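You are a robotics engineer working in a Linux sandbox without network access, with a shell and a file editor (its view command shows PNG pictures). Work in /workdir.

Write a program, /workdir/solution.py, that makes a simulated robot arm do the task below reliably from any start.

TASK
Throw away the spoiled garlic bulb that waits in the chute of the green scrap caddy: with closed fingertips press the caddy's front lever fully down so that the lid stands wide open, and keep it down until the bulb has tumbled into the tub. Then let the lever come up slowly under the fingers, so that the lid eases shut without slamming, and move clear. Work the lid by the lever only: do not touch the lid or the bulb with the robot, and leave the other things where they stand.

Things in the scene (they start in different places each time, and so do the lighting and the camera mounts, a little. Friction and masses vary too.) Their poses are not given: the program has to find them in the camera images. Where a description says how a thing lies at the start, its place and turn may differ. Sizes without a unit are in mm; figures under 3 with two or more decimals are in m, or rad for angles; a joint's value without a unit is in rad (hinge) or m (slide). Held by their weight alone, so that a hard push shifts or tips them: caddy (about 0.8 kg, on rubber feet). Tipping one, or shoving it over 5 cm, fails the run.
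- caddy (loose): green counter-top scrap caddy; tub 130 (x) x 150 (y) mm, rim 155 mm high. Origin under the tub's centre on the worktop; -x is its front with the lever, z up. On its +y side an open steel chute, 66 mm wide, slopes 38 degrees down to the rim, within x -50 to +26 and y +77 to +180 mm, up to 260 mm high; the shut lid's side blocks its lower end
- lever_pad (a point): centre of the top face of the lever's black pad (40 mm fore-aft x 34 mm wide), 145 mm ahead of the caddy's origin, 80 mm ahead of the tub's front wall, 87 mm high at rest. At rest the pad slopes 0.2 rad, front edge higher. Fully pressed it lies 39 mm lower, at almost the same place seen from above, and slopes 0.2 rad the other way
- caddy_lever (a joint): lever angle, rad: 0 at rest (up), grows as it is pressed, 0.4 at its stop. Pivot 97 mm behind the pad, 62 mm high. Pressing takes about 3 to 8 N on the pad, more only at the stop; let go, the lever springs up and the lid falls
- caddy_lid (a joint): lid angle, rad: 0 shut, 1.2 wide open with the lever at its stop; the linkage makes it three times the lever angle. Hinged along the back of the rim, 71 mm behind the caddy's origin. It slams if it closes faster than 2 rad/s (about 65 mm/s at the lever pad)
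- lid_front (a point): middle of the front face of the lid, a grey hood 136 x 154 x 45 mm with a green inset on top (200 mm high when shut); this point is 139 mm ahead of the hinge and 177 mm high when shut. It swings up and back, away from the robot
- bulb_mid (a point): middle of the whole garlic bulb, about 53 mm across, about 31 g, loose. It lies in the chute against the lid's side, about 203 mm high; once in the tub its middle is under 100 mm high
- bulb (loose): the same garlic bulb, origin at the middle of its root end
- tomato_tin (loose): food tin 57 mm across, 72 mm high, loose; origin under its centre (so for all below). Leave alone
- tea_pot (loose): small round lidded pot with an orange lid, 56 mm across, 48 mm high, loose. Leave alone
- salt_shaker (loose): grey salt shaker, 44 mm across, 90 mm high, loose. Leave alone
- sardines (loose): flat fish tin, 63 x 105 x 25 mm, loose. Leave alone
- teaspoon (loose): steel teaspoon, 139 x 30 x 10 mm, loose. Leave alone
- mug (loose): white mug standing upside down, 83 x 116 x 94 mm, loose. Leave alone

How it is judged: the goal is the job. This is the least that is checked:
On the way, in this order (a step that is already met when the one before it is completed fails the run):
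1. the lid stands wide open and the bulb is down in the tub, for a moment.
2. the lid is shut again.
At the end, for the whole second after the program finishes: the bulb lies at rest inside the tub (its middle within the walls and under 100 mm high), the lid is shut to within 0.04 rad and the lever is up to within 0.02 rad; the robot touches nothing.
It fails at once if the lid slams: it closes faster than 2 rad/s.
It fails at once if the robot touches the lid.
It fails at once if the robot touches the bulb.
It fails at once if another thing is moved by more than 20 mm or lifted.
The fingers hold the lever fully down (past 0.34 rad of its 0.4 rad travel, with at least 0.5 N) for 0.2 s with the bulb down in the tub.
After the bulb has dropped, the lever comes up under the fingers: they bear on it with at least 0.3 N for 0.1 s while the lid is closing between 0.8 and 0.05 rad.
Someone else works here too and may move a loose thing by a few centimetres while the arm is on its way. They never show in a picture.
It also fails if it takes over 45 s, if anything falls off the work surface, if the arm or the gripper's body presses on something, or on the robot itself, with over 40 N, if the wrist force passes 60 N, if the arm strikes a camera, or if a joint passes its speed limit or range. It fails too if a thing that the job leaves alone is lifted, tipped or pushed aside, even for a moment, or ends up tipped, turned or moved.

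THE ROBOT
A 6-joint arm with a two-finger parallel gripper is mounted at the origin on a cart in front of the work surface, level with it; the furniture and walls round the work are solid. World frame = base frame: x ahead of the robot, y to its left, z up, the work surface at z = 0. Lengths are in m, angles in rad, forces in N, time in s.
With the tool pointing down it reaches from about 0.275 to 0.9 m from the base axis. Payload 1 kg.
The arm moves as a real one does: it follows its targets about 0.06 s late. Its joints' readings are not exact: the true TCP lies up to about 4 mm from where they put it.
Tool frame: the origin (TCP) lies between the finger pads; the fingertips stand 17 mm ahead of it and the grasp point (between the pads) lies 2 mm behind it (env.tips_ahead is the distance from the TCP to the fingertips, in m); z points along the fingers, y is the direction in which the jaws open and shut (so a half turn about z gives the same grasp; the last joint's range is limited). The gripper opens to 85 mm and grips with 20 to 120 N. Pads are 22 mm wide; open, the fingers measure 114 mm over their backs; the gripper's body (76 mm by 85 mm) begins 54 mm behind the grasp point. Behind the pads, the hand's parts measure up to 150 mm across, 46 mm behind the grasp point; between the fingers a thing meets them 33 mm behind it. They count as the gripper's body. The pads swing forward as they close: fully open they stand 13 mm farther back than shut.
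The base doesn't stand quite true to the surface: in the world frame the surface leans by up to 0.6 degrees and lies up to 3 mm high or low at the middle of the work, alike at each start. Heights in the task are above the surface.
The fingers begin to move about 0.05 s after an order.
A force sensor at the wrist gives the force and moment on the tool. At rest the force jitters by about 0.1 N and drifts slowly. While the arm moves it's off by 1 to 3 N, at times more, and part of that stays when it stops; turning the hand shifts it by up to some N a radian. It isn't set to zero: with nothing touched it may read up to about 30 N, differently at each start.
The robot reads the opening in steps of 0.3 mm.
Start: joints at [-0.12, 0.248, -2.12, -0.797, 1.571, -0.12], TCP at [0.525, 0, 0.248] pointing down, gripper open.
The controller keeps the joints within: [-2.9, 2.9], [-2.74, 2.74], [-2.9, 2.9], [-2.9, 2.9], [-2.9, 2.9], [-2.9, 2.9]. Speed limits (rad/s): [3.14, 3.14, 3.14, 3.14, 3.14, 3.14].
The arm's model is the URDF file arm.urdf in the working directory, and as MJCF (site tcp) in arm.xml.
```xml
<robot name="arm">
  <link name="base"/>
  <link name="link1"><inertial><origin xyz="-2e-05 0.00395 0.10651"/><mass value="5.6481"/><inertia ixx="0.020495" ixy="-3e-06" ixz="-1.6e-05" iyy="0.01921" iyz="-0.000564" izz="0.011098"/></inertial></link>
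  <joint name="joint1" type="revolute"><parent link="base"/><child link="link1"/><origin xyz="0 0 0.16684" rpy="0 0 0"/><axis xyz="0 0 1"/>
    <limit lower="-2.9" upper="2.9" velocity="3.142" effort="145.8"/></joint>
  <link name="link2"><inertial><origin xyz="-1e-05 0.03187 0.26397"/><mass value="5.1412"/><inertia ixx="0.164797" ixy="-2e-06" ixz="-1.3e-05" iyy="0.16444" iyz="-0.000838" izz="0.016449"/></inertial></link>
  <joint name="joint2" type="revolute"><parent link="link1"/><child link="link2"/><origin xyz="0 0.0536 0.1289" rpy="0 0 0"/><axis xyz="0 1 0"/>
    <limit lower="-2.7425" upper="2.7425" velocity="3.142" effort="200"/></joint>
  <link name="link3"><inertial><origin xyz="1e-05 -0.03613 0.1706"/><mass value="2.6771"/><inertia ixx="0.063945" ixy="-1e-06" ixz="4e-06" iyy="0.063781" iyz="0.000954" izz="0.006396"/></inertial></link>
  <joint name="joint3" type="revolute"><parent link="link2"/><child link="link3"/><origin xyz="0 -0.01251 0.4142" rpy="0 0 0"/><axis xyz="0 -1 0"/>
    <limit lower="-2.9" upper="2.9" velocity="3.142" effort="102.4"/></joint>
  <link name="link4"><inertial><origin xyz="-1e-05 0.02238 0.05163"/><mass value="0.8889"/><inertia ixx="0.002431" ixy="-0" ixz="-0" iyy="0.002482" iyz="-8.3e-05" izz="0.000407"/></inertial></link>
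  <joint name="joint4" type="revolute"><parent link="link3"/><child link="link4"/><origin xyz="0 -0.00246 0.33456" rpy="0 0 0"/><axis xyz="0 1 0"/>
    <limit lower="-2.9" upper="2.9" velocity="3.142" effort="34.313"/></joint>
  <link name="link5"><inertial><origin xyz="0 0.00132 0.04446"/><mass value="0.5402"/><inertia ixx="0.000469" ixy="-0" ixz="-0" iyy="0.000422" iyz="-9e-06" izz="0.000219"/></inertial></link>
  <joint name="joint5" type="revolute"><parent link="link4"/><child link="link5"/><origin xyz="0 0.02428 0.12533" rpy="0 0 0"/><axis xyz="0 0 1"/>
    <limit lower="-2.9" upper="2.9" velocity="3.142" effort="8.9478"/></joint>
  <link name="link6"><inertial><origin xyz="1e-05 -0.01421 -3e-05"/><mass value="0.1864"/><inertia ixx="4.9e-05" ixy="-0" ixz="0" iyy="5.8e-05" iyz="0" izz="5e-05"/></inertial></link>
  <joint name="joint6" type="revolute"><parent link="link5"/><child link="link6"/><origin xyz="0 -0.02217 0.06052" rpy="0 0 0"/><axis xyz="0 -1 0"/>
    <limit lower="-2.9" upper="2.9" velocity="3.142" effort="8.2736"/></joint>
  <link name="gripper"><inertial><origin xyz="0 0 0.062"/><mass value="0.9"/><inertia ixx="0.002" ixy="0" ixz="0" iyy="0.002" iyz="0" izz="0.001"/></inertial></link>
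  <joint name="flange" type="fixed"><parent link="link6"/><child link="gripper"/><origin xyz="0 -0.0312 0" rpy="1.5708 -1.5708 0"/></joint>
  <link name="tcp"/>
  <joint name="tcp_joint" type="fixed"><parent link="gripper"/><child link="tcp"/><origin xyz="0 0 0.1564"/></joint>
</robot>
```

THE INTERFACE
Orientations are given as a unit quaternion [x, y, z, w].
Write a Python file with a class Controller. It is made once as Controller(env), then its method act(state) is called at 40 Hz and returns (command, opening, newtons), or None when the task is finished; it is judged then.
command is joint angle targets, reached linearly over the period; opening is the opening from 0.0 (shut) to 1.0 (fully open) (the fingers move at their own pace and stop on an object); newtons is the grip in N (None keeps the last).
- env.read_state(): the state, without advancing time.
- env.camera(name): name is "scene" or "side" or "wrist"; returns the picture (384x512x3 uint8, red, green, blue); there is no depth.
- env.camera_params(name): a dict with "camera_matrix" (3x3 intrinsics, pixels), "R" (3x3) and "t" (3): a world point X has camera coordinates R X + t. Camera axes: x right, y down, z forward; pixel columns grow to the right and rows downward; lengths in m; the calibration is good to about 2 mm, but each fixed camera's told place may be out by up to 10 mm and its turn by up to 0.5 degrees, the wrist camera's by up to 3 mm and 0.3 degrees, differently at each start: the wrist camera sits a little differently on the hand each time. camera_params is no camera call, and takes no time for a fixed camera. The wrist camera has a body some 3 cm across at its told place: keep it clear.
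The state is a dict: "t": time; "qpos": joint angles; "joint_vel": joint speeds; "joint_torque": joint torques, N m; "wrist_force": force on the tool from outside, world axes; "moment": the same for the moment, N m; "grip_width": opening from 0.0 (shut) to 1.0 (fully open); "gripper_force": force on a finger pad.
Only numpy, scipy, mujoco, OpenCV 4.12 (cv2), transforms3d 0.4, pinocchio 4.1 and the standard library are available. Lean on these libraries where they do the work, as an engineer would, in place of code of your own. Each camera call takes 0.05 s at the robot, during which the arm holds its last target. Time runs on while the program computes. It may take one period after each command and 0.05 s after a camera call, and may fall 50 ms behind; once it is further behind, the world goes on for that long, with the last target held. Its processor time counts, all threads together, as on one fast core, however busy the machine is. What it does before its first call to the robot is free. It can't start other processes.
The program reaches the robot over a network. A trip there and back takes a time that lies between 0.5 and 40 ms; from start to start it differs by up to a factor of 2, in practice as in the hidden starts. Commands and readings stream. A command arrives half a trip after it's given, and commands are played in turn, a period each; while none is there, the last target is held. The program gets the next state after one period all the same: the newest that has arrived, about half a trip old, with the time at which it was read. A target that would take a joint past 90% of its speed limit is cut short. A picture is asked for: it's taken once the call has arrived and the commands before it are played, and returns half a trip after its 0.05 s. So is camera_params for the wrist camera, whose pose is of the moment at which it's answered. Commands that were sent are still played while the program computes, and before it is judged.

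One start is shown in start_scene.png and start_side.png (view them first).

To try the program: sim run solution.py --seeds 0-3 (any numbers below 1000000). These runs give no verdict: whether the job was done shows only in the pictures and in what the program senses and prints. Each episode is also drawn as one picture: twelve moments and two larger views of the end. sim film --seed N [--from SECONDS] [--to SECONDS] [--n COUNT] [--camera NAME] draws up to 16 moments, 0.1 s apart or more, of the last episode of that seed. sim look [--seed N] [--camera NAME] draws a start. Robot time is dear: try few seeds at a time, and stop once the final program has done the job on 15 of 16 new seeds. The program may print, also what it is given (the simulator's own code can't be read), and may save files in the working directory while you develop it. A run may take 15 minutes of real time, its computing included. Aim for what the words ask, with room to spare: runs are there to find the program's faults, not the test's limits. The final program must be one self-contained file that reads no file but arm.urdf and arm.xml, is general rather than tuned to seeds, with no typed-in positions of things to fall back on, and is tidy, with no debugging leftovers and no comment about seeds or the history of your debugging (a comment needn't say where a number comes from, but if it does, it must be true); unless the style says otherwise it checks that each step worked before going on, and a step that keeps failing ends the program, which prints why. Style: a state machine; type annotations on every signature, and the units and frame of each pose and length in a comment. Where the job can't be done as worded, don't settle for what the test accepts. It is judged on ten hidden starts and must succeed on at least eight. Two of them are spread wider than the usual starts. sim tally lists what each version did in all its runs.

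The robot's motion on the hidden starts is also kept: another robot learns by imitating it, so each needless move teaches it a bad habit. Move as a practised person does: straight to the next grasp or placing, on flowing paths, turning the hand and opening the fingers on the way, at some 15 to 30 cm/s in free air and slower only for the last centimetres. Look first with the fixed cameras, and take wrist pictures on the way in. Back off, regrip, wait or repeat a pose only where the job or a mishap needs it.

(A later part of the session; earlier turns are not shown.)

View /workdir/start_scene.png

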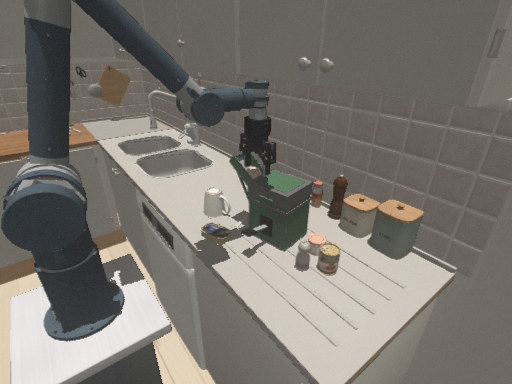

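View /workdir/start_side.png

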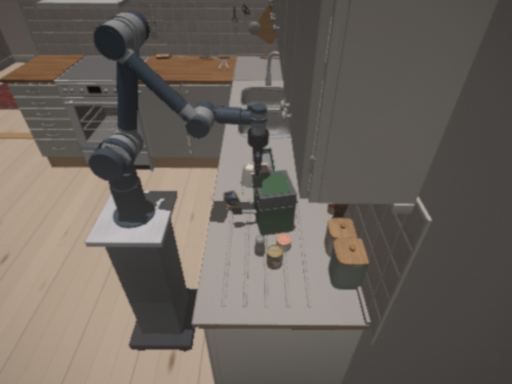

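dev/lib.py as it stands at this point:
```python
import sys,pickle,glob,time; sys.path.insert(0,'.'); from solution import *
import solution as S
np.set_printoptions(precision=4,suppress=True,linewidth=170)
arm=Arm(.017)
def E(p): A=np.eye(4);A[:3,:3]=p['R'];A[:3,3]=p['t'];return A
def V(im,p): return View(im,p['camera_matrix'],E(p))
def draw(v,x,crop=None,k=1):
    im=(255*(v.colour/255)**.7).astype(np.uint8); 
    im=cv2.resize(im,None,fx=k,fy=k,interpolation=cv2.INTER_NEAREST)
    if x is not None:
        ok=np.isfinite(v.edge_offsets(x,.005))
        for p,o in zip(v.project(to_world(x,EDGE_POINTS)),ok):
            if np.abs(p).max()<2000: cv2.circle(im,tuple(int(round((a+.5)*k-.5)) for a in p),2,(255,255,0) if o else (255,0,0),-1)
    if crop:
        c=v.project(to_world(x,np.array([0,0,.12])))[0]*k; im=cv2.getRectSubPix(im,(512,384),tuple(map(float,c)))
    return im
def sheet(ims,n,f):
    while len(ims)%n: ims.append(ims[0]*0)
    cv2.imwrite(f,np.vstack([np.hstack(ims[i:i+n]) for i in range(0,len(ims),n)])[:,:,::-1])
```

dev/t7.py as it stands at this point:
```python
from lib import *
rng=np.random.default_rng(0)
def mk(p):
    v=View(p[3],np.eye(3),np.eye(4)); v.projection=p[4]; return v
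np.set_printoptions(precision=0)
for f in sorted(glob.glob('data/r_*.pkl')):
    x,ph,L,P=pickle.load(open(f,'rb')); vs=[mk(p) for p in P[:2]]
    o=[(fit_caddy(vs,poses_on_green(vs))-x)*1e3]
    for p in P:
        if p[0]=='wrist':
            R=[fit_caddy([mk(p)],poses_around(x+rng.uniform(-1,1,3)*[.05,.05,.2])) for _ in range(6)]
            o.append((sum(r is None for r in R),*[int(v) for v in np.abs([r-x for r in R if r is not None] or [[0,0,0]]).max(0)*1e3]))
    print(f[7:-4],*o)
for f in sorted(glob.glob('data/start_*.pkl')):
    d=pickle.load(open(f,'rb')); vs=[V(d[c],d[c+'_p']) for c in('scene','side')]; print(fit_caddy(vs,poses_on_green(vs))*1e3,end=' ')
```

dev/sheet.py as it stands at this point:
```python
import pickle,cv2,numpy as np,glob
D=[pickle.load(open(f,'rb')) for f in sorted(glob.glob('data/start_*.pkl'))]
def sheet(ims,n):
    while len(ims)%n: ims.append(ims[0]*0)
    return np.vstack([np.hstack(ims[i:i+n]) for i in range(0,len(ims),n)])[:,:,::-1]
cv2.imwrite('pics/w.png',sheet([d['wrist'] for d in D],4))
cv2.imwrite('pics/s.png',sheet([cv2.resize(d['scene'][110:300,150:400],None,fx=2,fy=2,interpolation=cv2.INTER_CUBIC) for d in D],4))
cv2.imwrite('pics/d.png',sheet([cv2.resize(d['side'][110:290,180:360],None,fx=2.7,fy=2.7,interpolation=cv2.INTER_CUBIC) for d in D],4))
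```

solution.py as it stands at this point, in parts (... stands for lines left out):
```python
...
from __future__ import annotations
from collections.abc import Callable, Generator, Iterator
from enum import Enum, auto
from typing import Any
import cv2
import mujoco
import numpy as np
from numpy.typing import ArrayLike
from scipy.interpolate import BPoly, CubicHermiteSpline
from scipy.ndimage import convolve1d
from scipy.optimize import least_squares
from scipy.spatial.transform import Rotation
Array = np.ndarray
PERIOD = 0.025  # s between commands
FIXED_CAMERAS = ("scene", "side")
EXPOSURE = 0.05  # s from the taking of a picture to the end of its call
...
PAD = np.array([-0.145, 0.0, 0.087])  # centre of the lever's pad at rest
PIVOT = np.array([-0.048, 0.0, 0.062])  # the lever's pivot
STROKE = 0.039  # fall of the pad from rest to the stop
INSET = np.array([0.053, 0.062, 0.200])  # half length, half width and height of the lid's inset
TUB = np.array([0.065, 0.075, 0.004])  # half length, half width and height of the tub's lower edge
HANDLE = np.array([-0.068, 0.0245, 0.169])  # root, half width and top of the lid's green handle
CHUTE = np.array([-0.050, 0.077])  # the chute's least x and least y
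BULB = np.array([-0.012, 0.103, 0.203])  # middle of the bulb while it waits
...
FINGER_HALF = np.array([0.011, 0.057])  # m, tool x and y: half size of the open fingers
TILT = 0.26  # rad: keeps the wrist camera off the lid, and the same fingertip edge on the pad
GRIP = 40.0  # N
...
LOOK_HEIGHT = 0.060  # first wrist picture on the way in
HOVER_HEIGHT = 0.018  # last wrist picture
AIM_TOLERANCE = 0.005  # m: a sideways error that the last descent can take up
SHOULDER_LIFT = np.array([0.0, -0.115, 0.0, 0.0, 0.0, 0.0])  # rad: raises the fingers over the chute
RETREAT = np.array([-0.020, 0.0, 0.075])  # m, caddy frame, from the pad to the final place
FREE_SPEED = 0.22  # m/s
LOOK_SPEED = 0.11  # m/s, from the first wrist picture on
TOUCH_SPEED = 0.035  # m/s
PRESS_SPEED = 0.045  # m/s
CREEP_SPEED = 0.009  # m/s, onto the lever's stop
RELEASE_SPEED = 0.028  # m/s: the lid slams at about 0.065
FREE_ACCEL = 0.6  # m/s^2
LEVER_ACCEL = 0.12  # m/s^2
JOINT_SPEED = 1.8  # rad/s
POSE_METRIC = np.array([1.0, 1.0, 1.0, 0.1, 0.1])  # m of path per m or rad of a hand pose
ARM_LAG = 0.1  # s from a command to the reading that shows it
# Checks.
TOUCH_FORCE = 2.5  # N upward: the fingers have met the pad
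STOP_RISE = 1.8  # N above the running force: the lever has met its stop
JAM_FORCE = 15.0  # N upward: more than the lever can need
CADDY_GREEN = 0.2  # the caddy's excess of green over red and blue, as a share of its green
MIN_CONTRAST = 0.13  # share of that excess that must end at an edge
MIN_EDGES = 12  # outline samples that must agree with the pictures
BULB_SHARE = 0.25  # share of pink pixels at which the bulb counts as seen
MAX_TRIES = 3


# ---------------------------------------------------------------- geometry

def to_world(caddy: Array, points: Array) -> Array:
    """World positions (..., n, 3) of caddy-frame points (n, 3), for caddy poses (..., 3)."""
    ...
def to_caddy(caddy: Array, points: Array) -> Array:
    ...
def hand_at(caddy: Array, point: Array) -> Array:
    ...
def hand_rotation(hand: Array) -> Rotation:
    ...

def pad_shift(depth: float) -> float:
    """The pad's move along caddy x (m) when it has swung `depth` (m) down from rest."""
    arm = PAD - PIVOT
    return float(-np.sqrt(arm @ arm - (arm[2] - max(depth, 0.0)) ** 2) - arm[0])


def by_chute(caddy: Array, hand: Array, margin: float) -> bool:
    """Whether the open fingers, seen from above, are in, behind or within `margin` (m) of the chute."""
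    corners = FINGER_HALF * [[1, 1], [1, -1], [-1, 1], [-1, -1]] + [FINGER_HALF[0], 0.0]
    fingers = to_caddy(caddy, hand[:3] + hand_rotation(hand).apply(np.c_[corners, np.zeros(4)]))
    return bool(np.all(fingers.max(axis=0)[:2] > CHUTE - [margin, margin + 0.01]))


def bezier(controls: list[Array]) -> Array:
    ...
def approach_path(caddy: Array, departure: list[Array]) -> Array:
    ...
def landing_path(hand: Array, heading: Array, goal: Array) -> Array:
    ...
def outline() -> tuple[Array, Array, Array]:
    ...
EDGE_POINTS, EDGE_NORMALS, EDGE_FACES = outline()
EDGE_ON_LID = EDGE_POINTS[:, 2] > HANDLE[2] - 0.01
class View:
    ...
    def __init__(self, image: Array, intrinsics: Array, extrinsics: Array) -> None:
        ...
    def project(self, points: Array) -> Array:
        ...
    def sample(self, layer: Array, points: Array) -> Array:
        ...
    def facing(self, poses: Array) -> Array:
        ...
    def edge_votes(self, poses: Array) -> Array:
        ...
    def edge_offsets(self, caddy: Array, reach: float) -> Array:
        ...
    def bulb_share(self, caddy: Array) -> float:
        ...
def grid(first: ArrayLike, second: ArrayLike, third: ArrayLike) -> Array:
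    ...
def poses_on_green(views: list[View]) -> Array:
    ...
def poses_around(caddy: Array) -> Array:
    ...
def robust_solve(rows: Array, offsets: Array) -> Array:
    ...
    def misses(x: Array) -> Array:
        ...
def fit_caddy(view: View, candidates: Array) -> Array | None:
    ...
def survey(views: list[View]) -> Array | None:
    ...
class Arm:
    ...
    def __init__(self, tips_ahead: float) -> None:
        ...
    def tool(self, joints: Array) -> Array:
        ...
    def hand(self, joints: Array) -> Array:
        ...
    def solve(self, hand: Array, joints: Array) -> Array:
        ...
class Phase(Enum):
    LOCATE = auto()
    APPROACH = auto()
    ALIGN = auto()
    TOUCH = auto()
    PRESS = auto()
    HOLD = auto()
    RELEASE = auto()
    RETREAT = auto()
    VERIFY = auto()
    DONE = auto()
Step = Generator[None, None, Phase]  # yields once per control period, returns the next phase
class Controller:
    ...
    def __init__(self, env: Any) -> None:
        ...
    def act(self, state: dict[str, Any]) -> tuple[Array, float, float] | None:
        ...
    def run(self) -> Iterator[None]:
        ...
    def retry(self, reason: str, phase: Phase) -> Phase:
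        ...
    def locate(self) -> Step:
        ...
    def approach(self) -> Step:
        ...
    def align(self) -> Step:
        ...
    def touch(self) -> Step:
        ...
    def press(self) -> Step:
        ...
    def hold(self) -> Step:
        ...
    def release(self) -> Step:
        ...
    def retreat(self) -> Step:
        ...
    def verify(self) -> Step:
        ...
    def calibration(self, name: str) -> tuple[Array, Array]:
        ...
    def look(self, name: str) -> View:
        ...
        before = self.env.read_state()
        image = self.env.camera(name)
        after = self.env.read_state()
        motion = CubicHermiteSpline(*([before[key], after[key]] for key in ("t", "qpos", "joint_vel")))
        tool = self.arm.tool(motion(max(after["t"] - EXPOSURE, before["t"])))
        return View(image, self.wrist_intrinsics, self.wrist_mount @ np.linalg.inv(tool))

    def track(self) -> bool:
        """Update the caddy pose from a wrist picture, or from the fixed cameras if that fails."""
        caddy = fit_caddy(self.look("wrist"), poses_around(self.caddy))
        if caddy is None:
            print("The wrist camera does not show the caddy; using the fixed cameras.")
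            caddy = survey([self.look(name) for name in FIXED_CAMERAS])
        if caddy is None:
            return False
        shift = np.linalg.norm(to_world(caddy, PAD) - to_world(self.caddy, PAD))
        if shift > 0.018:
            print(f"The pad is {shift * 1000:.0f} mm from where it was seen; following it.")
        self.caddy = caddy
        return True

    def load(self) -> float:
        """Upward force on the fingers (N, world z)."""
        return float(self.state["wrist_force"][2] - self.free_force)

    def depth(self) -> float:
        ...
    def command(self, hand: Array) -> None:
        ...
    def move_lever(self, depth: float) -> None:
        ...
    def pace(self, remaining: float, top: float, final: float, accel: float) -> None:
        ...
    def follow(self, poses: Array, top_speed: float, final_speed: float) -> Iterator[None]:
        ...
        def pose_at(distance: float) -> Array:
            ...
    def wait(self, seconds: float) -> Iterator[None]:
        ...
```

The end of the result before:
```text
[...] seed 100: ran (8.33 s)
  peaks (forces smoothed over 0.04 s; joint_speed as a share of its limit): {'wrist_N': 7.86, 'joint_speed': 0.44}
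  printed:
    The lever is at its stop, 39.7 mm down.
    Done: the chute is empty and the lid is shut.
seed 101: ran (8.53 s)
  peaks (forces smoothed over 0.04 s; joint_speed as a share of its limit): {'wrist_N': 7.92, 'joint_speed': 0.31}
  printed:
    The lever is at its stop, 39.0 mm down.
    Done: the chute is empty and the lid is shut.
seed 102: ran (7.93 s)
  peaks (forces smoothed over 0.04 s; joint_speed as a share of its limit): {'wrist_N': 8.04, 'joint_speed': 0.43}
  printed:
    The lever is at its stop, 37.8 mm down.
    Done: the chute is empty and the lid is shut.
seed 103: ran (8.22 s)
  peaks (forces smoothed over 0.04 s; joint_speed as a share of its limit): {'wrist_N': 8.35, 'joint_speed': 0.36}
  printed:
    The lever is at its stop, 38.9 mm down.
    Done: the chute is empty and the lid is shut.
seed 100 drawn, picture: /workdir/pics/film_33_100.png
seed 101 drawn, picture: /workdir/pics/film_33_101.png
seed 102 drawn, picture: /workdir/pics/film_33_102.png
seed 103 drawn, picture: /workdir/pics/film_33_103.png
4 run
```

```bash
cd /workdir; python - <<'E'
s=open('solution.py').read()
a=s.index('    def track('); b=s.index('    def load(')
s=s[:a]+'''    def track(self) -> bool:
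        """Update the caddy pose from a wrist picture; the fixed cameras must confirm a large jump."""
        caddy = fit_caddy(self.look("wrist"), poses_around(self.caddy))
        if caddy is None or pad_distance(caddy, self.caddy) > CAMERA_SPREAD:
            print("The caddy is not where it was seen; checking with the fixed cameras.")
            surveyed = survey([self.look(name) for name in FIXED_CAMERAS])
            if caddy is None or (surveyed is not None and pad_distance(caddy, surveyed) > CAMERA_SPREAD):
                caddy = surveyed
        if caddy is not None:
            self.caddy = caddy
        return caddy is not None

'''+s[b:]
s=s.replace("BULB_SHARE =","CAMERA_SPREAD = 0.022  # m: how far the cameras' calibrations alone may disagree about the pad\nBULB_SHARE =")
s=s.replace("def by_chute(",'''def pad_distance(first: Array, second: Array) -> float:
    """Distance (m) between the pads of two caddy poses."""
    return float(np.linalg.norm(to_world(first, PAD) - to_world(second, PAD)))


def by_chute(''')
open('solution.py','w').write(s)
E
python dev/mock.py | grep -c ==; (cat solution.py dev/logger.py dev/inject.py; echo "OFF=(.035,.015,.1);LATE=False") > dev/inj.py; sim run dev/inj.py --seeds 20; sim run solution.py --seeds 200-203
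```

```text
9
seed 20: ran (8.14 s)
  peaks (forces smoothed over 0.04 s; joint_speed as a share of its limit): {'wrist_N': 8.48, 'joint_speed': 0.53}
  printed:
    The caddy is not where it was seen; checking with the fixed cameras.
    The lever is at its stop, 39.0 mm down.
    Done: the chute is empty and the lid is shut.
    locate@0.01 approach@0.13 align@0.98 trk[-40. -13. -93.] trk[ 0.  0. -2.] touch@1.89 press@2.49 hold@3.74 release@4.28 retreat@6.00 verify@6.67
    caddy [ 0.594 -0.078  0.009] pad 0.0865
seed 20 drawn, picture: /workdir/pics/film_34_20.png
1 run
seed 200: ran (8.21 s)
  peaks (forces smoothed over 0.04 s; joint_speed as a share of its limit): {'wrist_N': 8.52, 'joint_speed': 0.29}
  printed:
    The lever is at its stop, 38.0 mm down.
    Done: the chute is empty and the lid is shut.
seed 201: ran (7.92 s)
  peaks (forces smoothed over 0.04 s; joint_speed as a share of its limit): {'wrist_N': 8.14, 'joint_speed': 0.58}
  printed:
    The lever is at its stop, 38.6 mm down.
    Done: the chute is empty and the lid is shut.
seed 202: ran (8.55 s)
  peaks (forces smoothed over 0.04 s; joint_speed as a share of its limit): {'wrist_N': 7.87, 'joint_speed': 0.29}
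  printed:
    The lever is at its stop, 39.6 mm down.
    Done: the chute is empty and the lid is shut.
seed 203: ran (7.92 s, 0.05 s of it while the program computed)
  peaks (forces smoothed over 0.04 s; joint_speed as a share of its limit): {'wrist_N': 8.7, 'joint_speed': 0.58}
  printed:
    The lever is at its stop, 38.9 mm down.
    Done: the chute is empty and the lid is shut.
seed 200 drawn, picture: /workdir/pics/film_38_200.png
seed 201 drawn, picture: /workdir/pics/film_38_201.png
seed 202 drawn, picture: /workdir/pics/film_38_202.png
seed 203 drawn, picture: /workdir/pics/film_38_203.png
4 run
```

```bash
cd /workdir; sim run solution.py --seeds 204-209 | grep -v drawn;  sim run solution.py --seeds 210-215 | grep -v drawn
python - <<'E'
import cv2,glob,numpy as np
for k,rg in enumerate((range(200,208),range(208,216))):
    rows=[]
    for s in rg:
        im=cv2.imread(sorted(glob.glob(f'pics/film_*_{s}.png'))[-1])
        t=lambda i:cv2.resize(im[(i//4)*225+55:(i//4)*225+175,(i%4)*300+95:(i%4)*300+235],(280,240),interpolation=cv2.INTER_CUBIC)
        r=np.hstack([t(0),t(2),t(5),t(6),t(7),t(11),cv2.resize(im[675:,:600],(320,240))]); cv2.putText(r,str(s),(4,20),0,.7,(0,255,255),2); rows.append(r)
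    cv2.imwrite(f'pics/fin{k}.png',np.vstack(rows))
E
```

View /workdir/pics/fin0.png

View /workdir/pics/fin1.png

```text
seed 204: ran (8.33 s)
  peaks (forces smoothed over 0.04 s; joint_speed as a share of its limit): {'wrist_N': 8.57, 'joint_speed': 0.29}
  printed:
    The lever is at its stop, 38.4 mm down.
    Done: the chute is empty and the lid is shut.
seed 205: ran (8.09 s)
  peaks (forces smoothed over 0.04 s; joint_speed as a share of its limit): {'wrist_N': 8.29, 'joint_speed': 0.41}
  printed:
    The lever is at its stop, 37.3 mm down.
    Done: the chute is empty and the lid is shut.
seed 206: ran (8.27 s)
  peaks (forces smoothed over 0.04 s; joint_speed as a share of its limit): {'wrist_N': 8.61, 'joint_speed': 0.41}
  printed:
    The lever is at its stop, 38.2 mm down.
    Done: the chute is empty and the lid is shut.
seed 207: ran (8.03 s)
  peaks (forces smoothed over 0.04 s; joint_speed as a share of its limit): {'wrist_N': 8.75, 'joint_speed': 0.37}
  printed:
    The lever is at its stop, 37.2 mm down.
    Done: the chute is empty and the lid is shut.
seed 208: ran (19.38 s)
  peaks (forces smoothed over 0.04 s; joint_speed as a share of its limit): {'wrist_N': 15.53, 'joint_speed': 0.57}
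  printed:
    The caddy is not where it was seen; checking with the fixed cameras.
    The caddy is not where it was seen; checking with the fixed cameras.
    The lever is at its stop, 35.4 mm down.
    Trying again: the lid has not shut.
    The caddy is not where it was seen; checking with the fixed cameras.
    The caddy is not where it was seen; checking with the fixed cameras.
    The lever is at its stop, 35.4 mm down.
    Trying again: the lid has not shut.
    The caddy is not where it was seen; checking with the fixed cameras.
    The caddy is not where it was seen; checking with the fixed cameras.
    The lever is at its stop, 35.2 mm down.
    Giving up: the lid has not shut.
seed 209: ran (7.9 s)
  peaks (forces smoothed over 0.04 s; joint_speed as a share of its limit): {'wrist_N': 8.08, 'joint_speed': 0.51}
  printed:
    The lever is at its stop, 38.9 mm down.
    Done: the chute is empty and the lid is shut.
6 run
seed 210: ran (19.57 s, 0.05 s of it while the program computed)
  peaks (forces smoothed over 0.04 s; joint_speed as a share of its limit): {'wrist_N': 7.23, 'joint_speed': 0.32}
  printed:
    The caddy is not where it was seen; checking with the fixed cameras.
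    The caddy is not where it was seen; checking with the fixed cameras.
    Trying again: the lever's stop was not felt.
    The caddy is not where it was seen; checking with the fixed cameras.
    The caddy is not where it was seen; checking with the fixed cameras.
    Trying again: the lever's stop was not felt.
    The caddy is not where it was seen; checking with the fixed cameras.
    The caddy is not where it was seen; checking with the fixed cameras.
    Giving up: the fingers did not meet the pad.
seed 211: ran (8.17 s)
  peaks (forces smoothed over 0.04 s; joint_speed as a share of its limit): {'wrist_N': 8.83, 'joint_speed': 0.43}
  printed:
    The lever is at its stop, 38.0 mm down.
    Done: the chute is empty and the lid is shut.
seed 212: ran (8.67 s)
  peaks (forces smoothed over 0.04 s; joint_speed as a share of its limit): {'wrist_N': 7.88, 'joint_speed': 0.3}
  printed:
    The lever is at its stop, 40.1 mm down.
    Done: the chute is empty and the lid is shut.
seed 213: ran (7.85 s)
  peaks (forces smoothed over 0.04 s; joint_speed as a share of its limit): {'wrist_N': 8.51, 'joint_speed': 0.58}
  printed:
    The lever is at its stop, 38.6 mm down.
    Done: the chute is empty and the lid is shut.
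seed 214: ran (8.16 s)
  peaks (forces smoothed over 0.04 s; joint_speed as a share of its limit): {'wrist_N': 8.6, 'joint_speed': 0.38}
  printed:
    The lever is at its stop, 37.8 mm down.
    Done: the chute is empty and the lid is shut.
seed 215: ran (8.43 s)
  peaks (forces smoothed over 0.04 s; joint_speed as a share of its limit): {'wrist_N': 7.57, 'joint_speed': 0.31}
  printed:
    The lever is at its stop, 38.9 mm down.
    Done: the chute is empty and the lid is shut.
6 run
```

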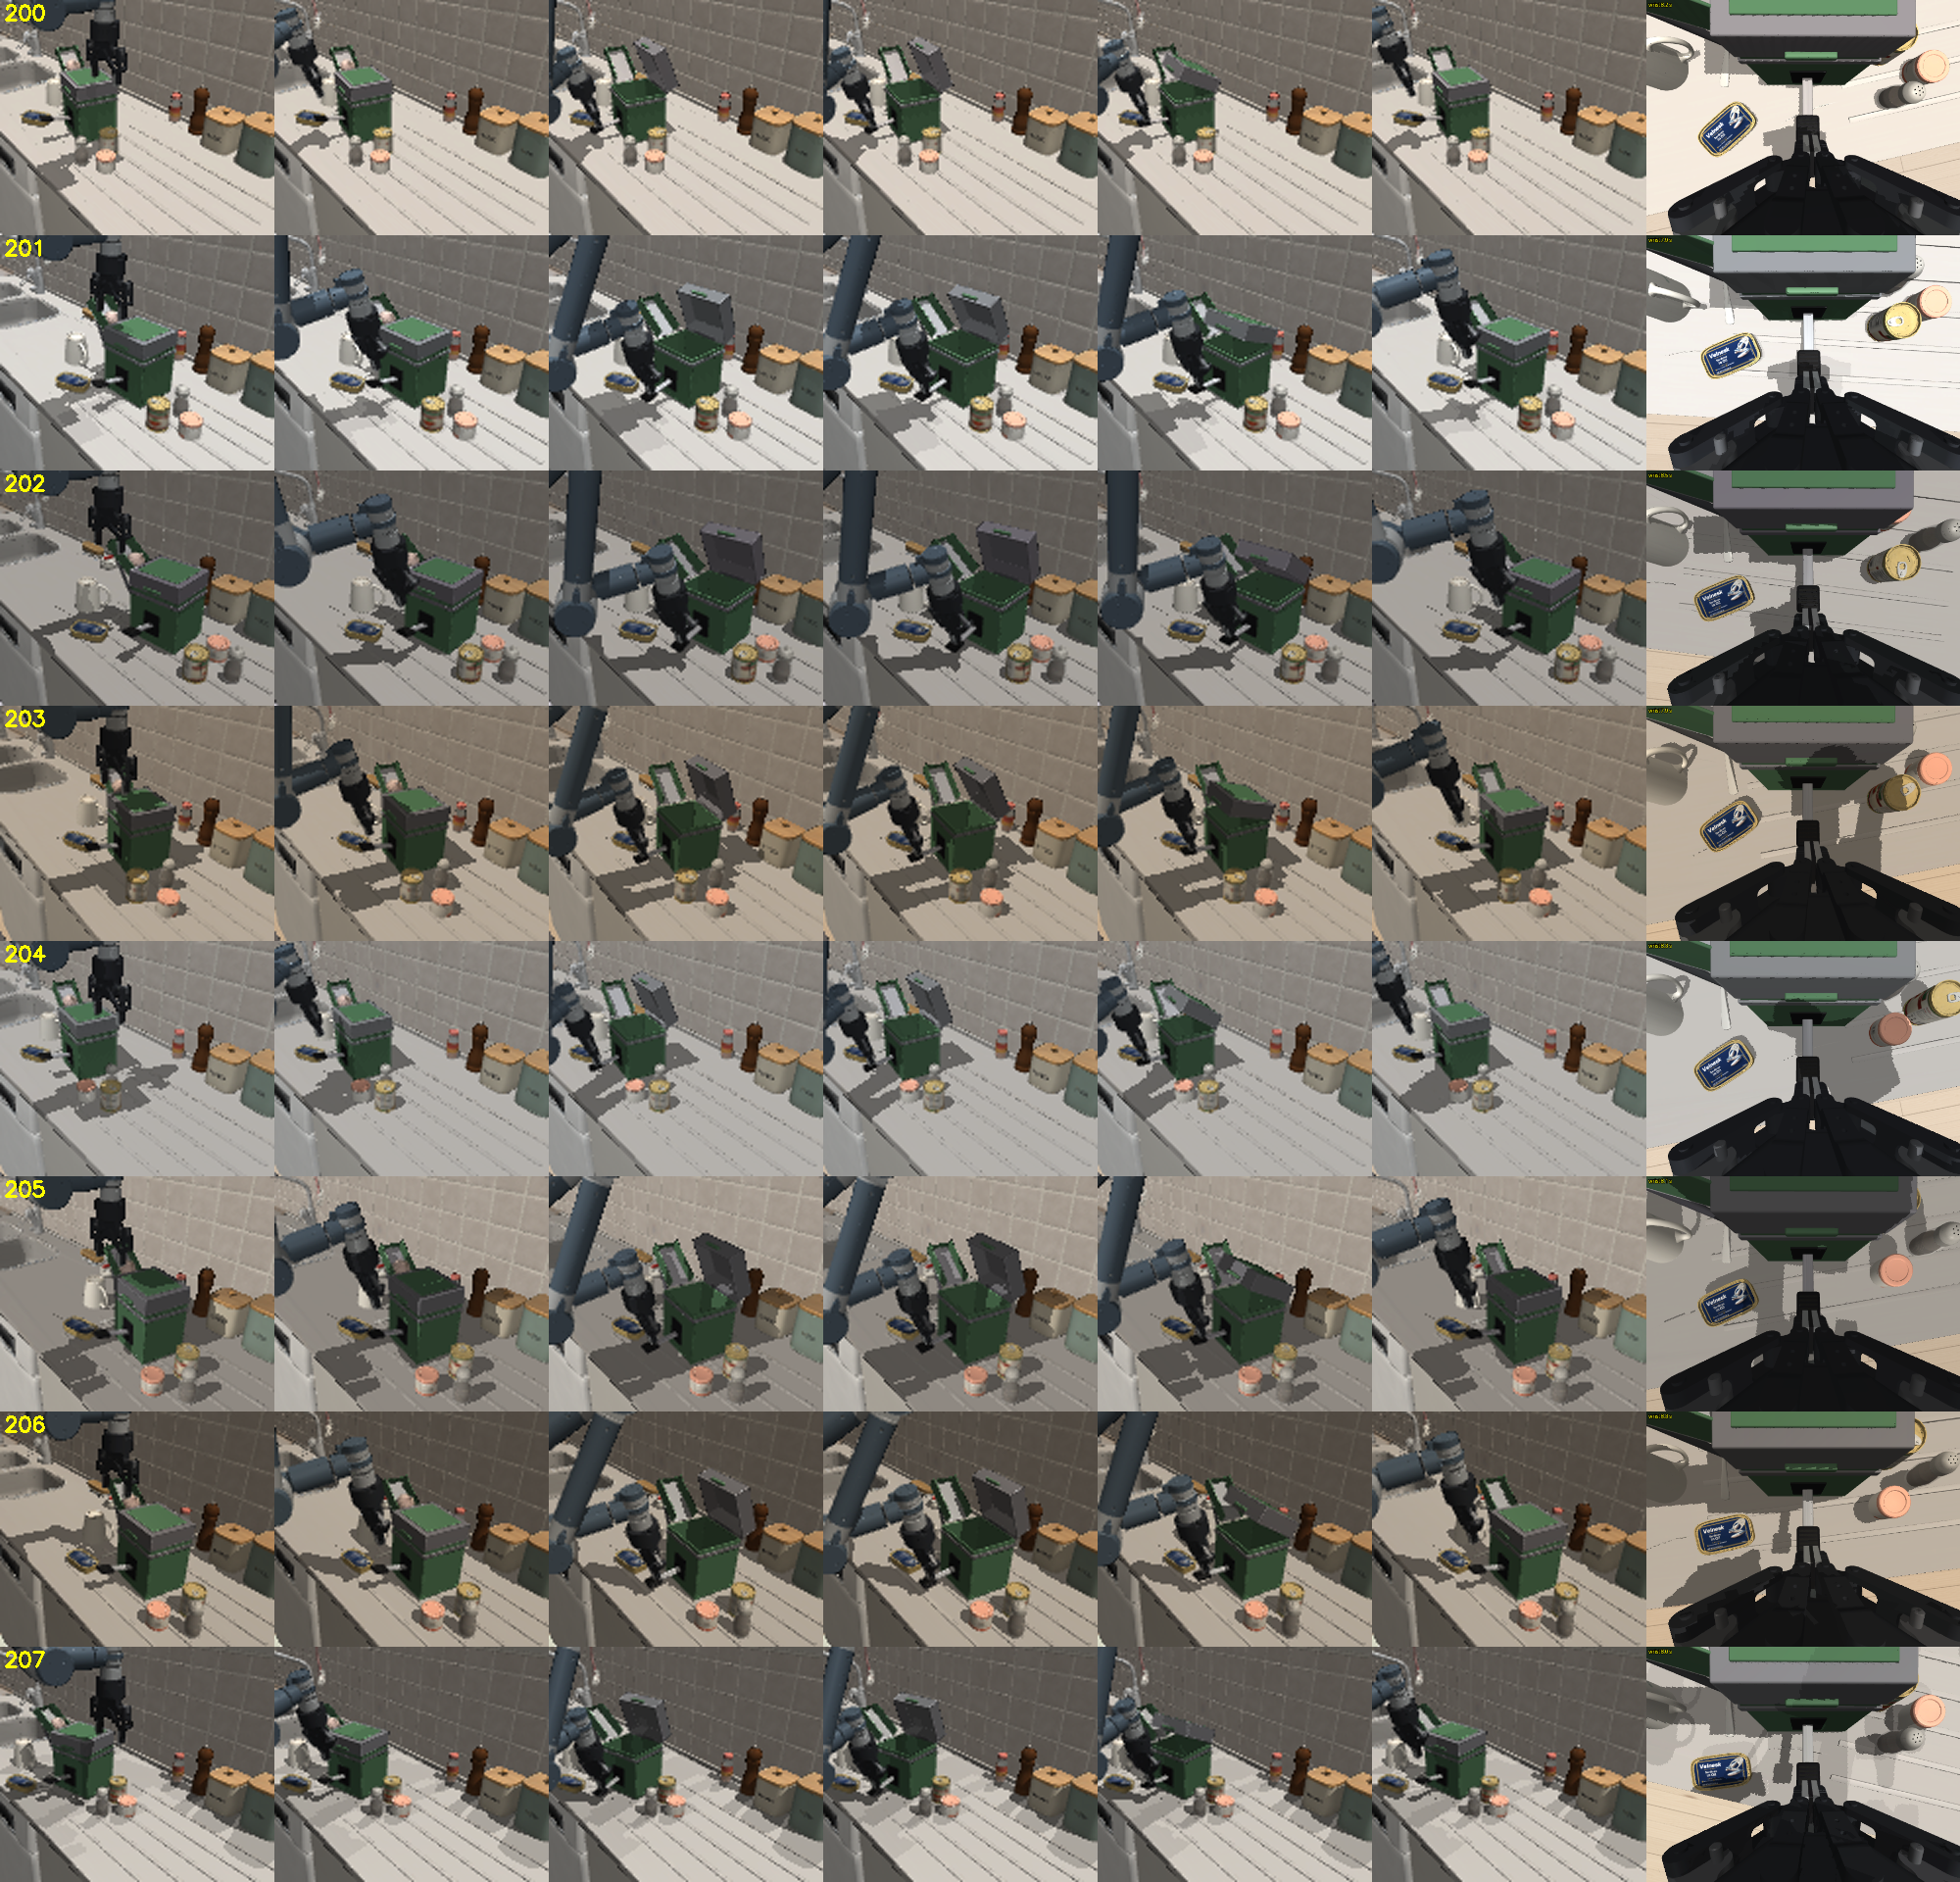

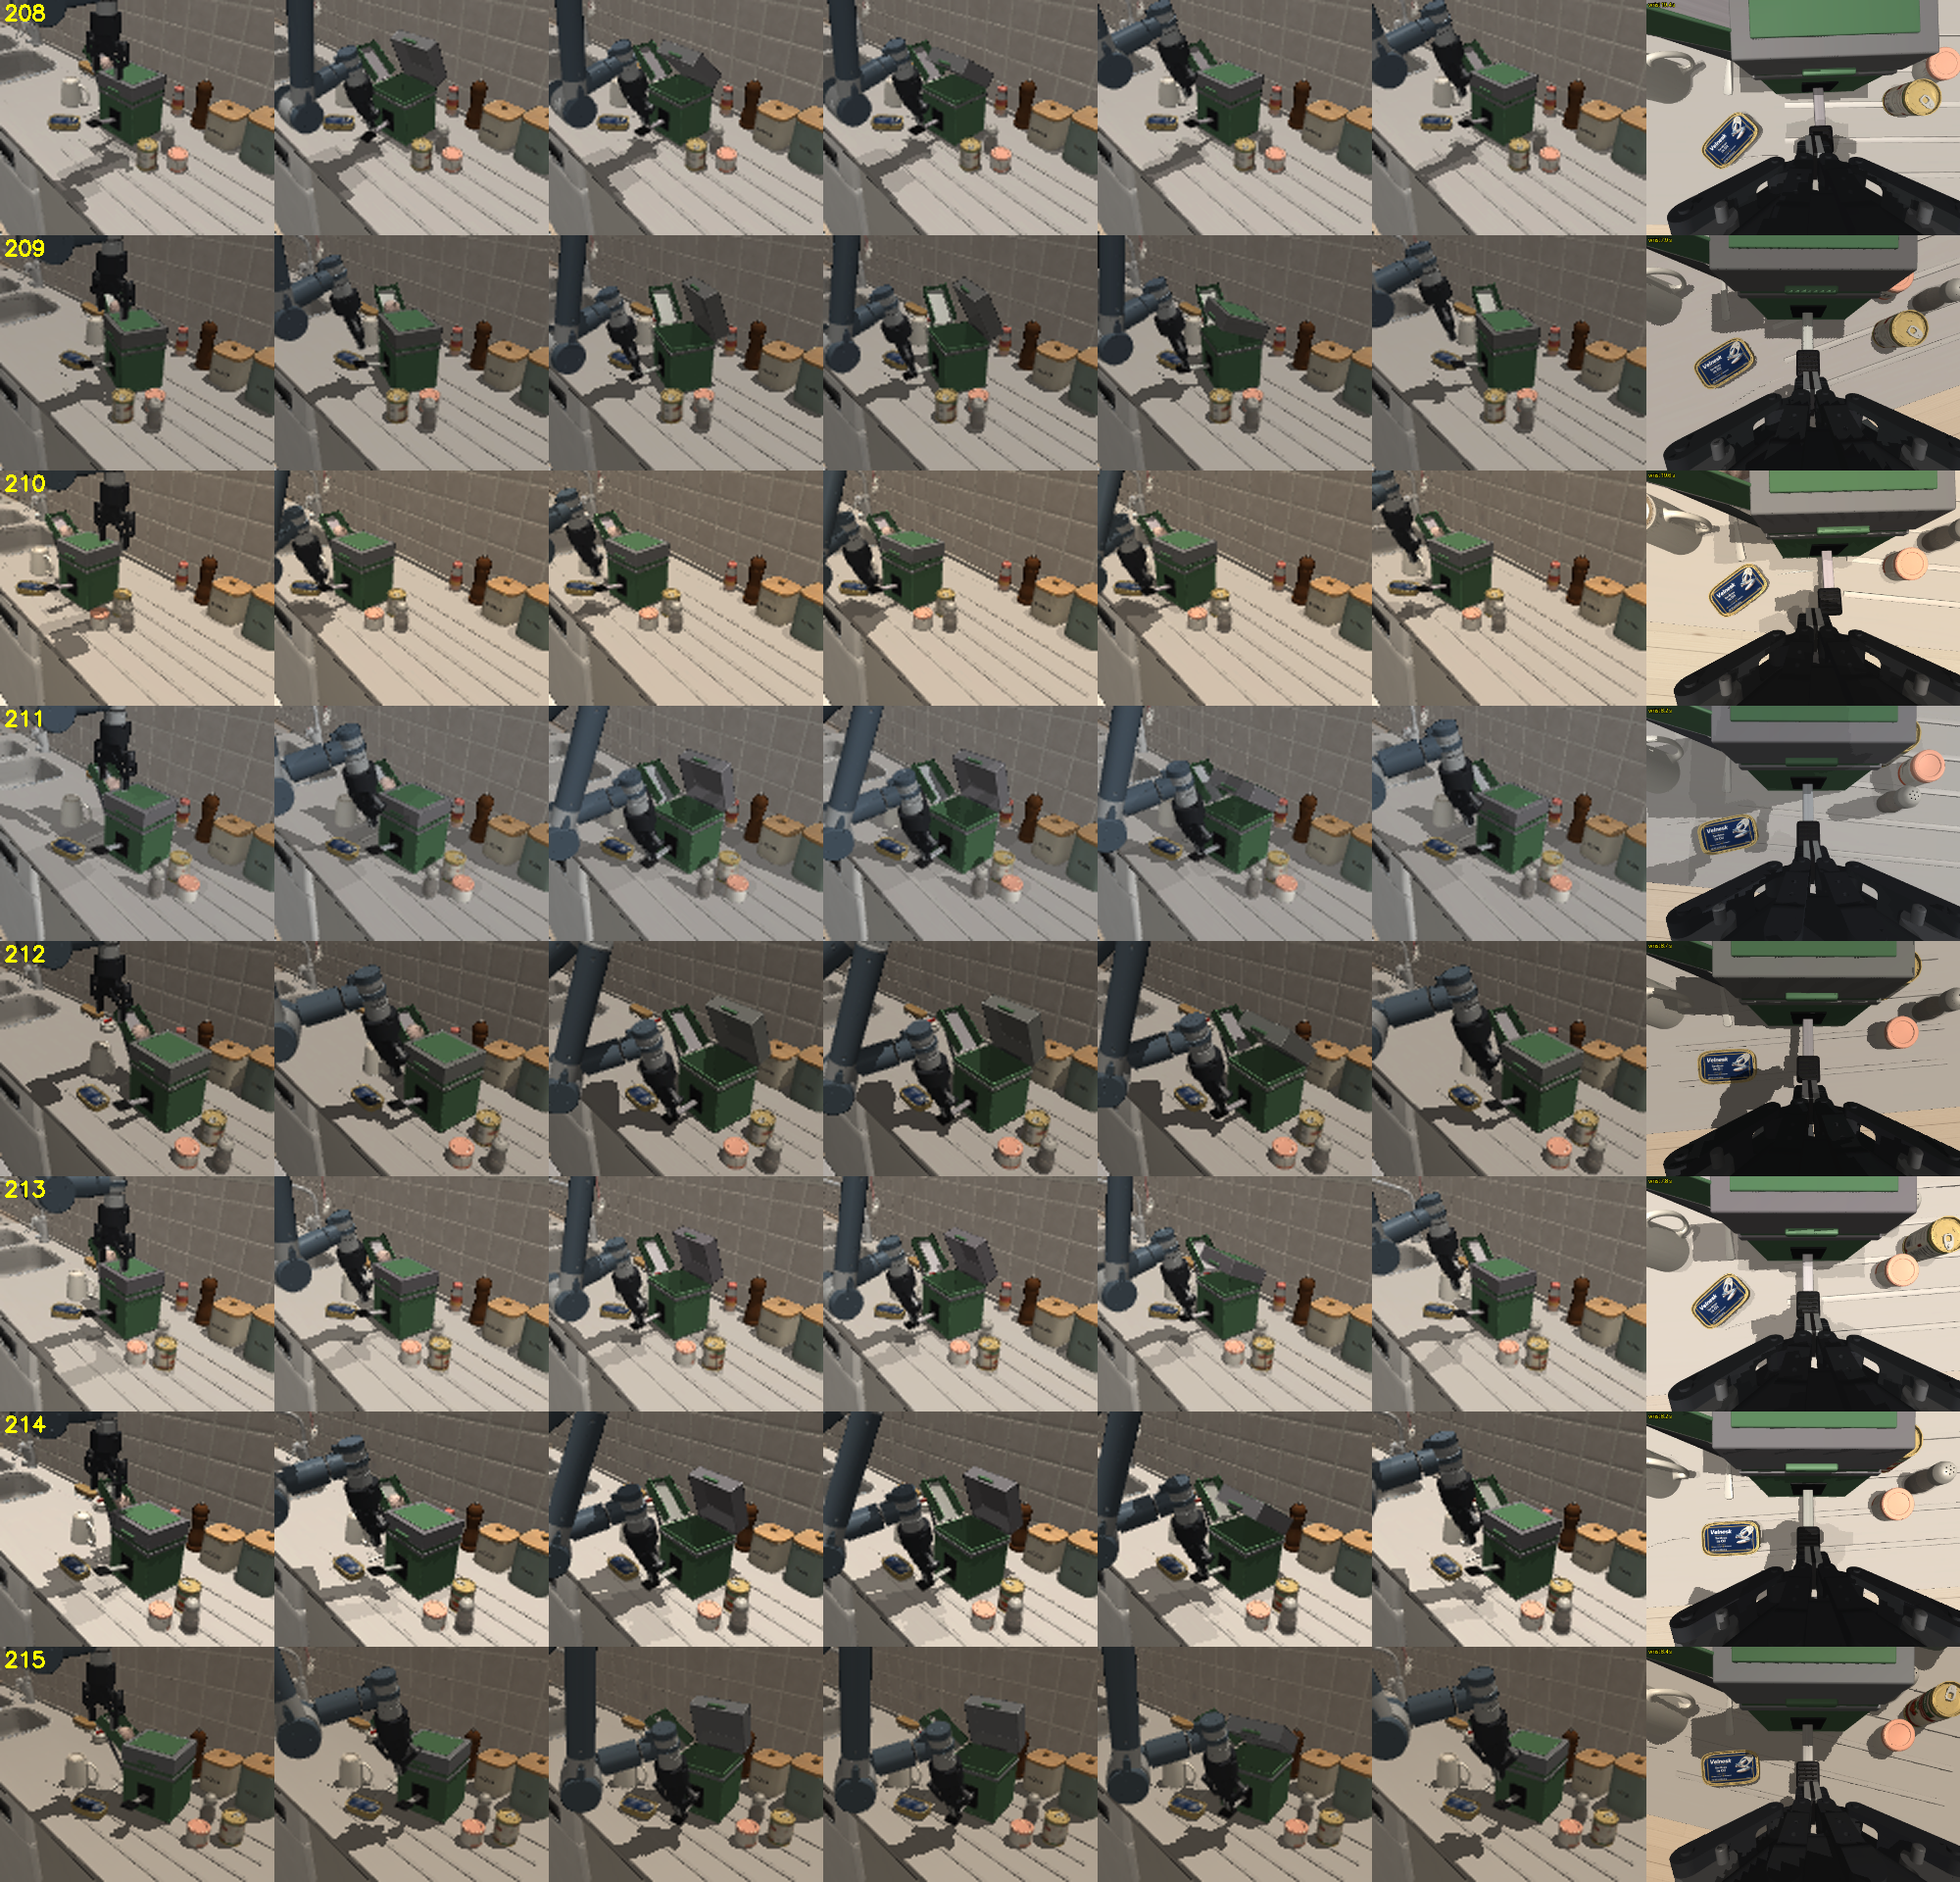

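```bash
cd /workdir; (sed 's/^MAX_TRIES = 3/MAX_TRIES = 1/' solution.py; cat dev/logger.py; cat <<'E'
_B3=Controller
class Controller(_B3):
    def touch(s):
        yield
        return Phase.DONE
E
) > dev/short.py; sim run dev/short.py --seeds 208,210 | grep -v drawn; cat > dev/t10.py <<'E'
from lib import *
import os
def mk(p):
    v=View(p[3],np.eye(3),np.eye(4)); v.projection=p[4]; return v
ims=[]
for f in sorted(glob.glob('data/r_*.pkl'),key=os.path.getmtime)[-2:]:
    x,ph,L,P=pickle.load(open(f,'rb')); print(f)
    W=[p for p in P if p[0]=='wrist']; w=fit_caddy(mk(W[0]),poses_around(x)); print('wrist',w,fit_caddy(mk(W[1]),poses_around(x)))
    F=[p for p in P if p[0]!='wrist']
    for i in range(0,len(F),2):
        vs=[mk(p) for p in F[i:i+2]]; c=poses_on_green(vs); R=[fit_caddy(v,c) for v in vs]; print(*[None if r is None else (r-w)*1e3 for r in R],survey(vs)-w)
        if i==0: ims+=[draw(vs[0],w,1,3),draw(vs[1],w,1,3)]
    ims+=[draw(mk(W[0]),w),draw(mk(W[1]),w)]
sheet(ims,4,'pics/w.png')
E
python dev/t10.py
```

View /workdir/pics/w.png

```text
seed 208: ran (3.1 s)
  peaks (forces smoothed over 0.04 s; joint_speed as a share of its limit): {'wrist_N': 2.58, 'joint_speed': 0.57}
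  printed:
    The caddy is not where it was seen; checking with the fixed cameras.
    The caddy is not where it was seen; checking with the fixed cameras.
    locate@0.01 approach@0.14 align@0.89 trk[-0.  0.  6.] trk[ 0. -0. -4.] touch@1.76
    caddy [ 0.66   0.053 -0.016] pad 0.087
seed 210: ran (3.73 s)
  peaks (forces smoothed over 0.04 s; joint_speed as a share of its limit): {'wrist_N': 2.31, 'joint_speed': 0.33}
  printed:
    The caddy is not where it was seen; checking with the fixed cameras.
    The caddy is not where it was seen; checking with the fixed cameras.
    locate@0.01 approach@0.15 align@1.48 trk[ 0.  1. -4.] trk[-0. -1.  6.] touch@2.38
    caddy [0.545 0.183 0.063] pad 0.087
2 run
data/r_0.660_0.053.pkl
wrist [0.6452 0.0397 0.022 ] [0.6449 0.039  0.0239]
[ 18.9081  11.7424 -25.7959] [ 12.1663  12.5868 -59.399 ] [ 0.0155  0.0122 -0.0426]
[ 18.3812  12.904  -17.7819] [ 12.2391  12.7328 -60.2934] [ 0.0153  0.0128 -0.039 ]
[ 18.406   13.1156 -21.9988] [ 12.3479  12.8836 -57.1834] [ 0.0154  0.013  -0.0396]
data/r_0.545_0.183.pkl
wrist [0.5444 0.1572 0.0738] [0.5445 0.1572 0.0757]
[  5.6096  23.4462 -22.1399] [-4.2127 27.009  -4.804 ] [ 0.0007  0.0252 -0.0135]
[  6.1163  23.9326 -30.2208] [-4.8982 29.6414 -1.5032] [ 0.0006  0.0268 -0.0159]
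[  6.1445  24.4304 -24.3037] [-4.419  29.3511 -6.4278] [ 0.0009  0.0269 -0.0154]
```

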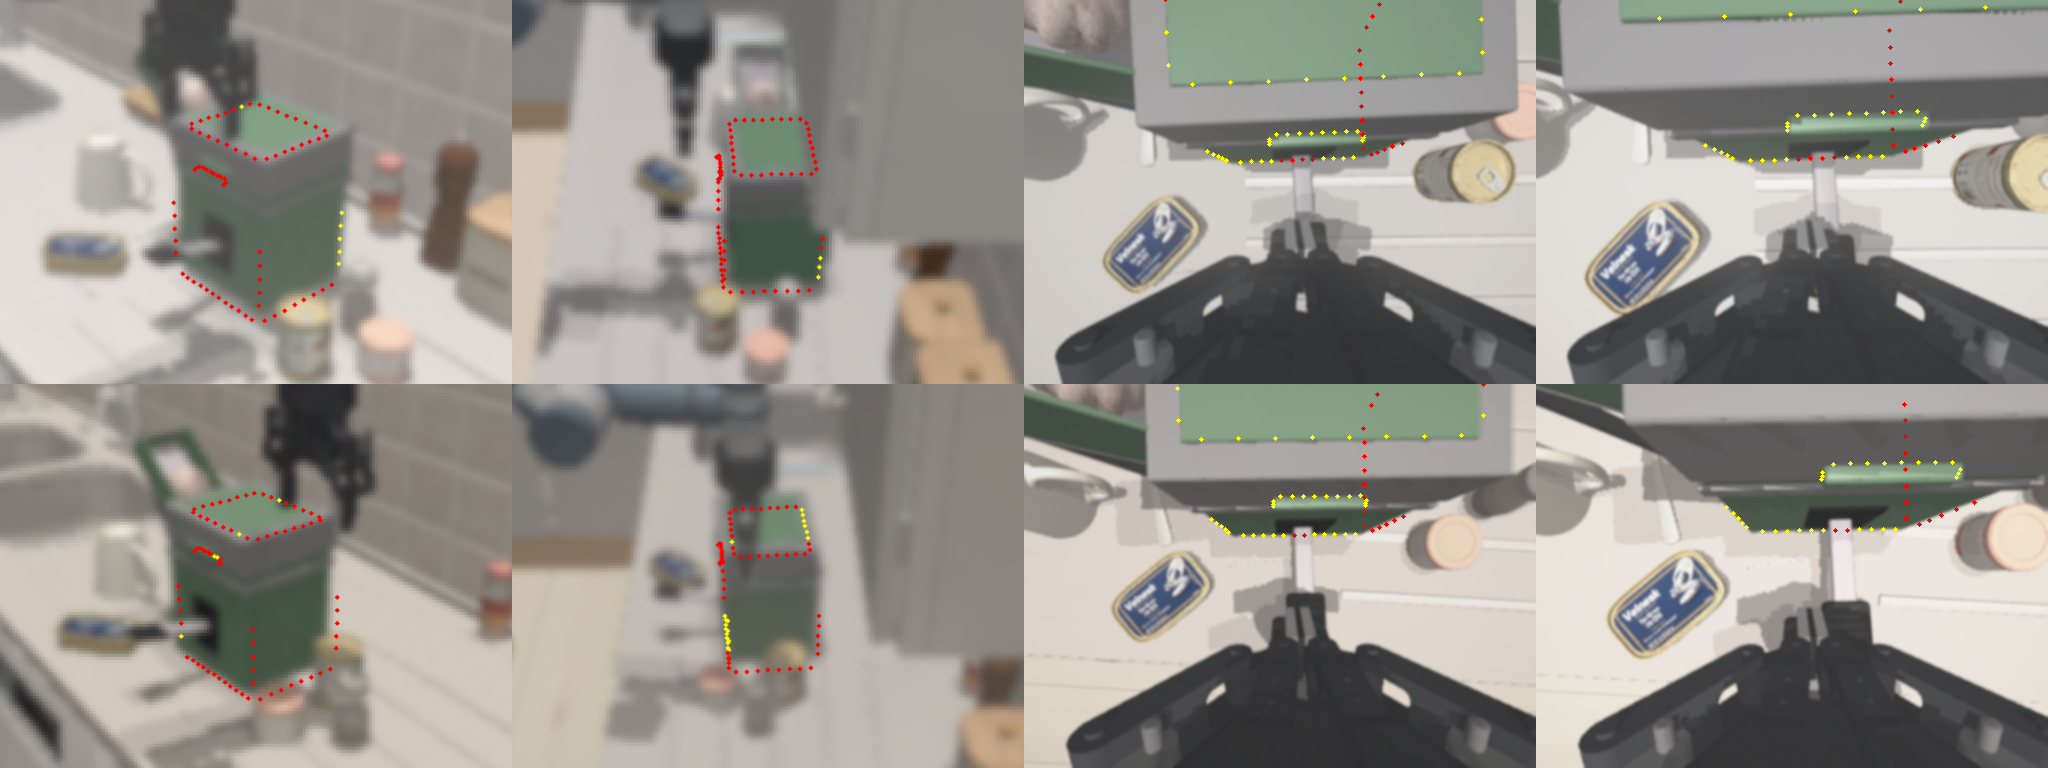

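```bash
cd /workdir; cat > dev/t11.py <<'E'
from lib import *
rng=np.random.default_rng(0)
def mk(p):
    v=View(p[3],np.eye(3),np.eye(4)); v.projection=p[4]; return v
def n(v,r): return int(np.sum(np.abs(v.edge_offsets(r,.005))<.003))
good=[];bad=[]
def trial(v,x,k):
    o=[]
    for _ in range(k):
        r=fit_caddy(v,poses_around(x+rng.uniform(-1,1,3)*[.06,.06,.25]))
        if r is not None: (o if pad_distance(r,x)<.005 else bad).append(n(v,r))
    return min(o) if o else -1
for f in sorted(glob.glob('data/r_*.pkl')):
    x,ph,L,P=pickle.load(open(f,'rb')); W=[mk(p) for p in P if p[0]=='wrist']; x=fit_caddy(W[-1],poses_around(x))
    print(f,[trial(v,x,5) for v in W])
T=[[.5903,.1846,.3045],[.5806,-.08,-.2975],[.6237,-.0939,-.3471],[.5723,-.0764,.0536],[.61,-.0919,-.3],[.5805,.0796,-.1592],[.5886,-.1039,-.0926],[.557,.1539,-.189],[.5973,.1439,.1965],[.5818,-.1655,.2108]]
print(bad)
for f,x in zip(sorted(glob.glob('data/start_*.pkl')),T):
    d=pickle.load(open(f,'rb')); print(trial(V(d['wrist'],d['wrist_p']),np.array(x),10),end=' ')
print('\nfalse',sorted(bad))
E
OMP_NUM_THREADS=1 python dev/t11.py
```

```text
data/r_0.545_0.183.pkl [40, 29]
data/r_0.563_0.118.pkl [41, 23, 34, 44]
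data/r_0.564_0.051.pkl [39, 34, 42]
data/r_0.572_-0.077.pkl [40, 29, 39]
data/r_0.574_-0.076.pkl [41, 29]
data/r_0.582_-0.167.pkl [42, 29]
data/r_0.583_-0.168.pkl [38, 29, 39]
data/r_0.594_-0.078.pkl [17, 34, 43]
data/r_0.608_-0.185.pkl [37, 31, 24, 39]
data/r_0.621_0.088.pkl [41, 34, 44]
data/r_0.624_-0.095.pkl [42, 30]
data/r_0.660_0.053.pkl [38, 33]
[22]
29 29 14 32 13 32 -1 31 29 14 
false [10, 11, 11, 11, 11, 12, 12, 12, 17, 18, 20, 20, 20, 20, 20, 20, 20, 20, 20, 20, 22]
```

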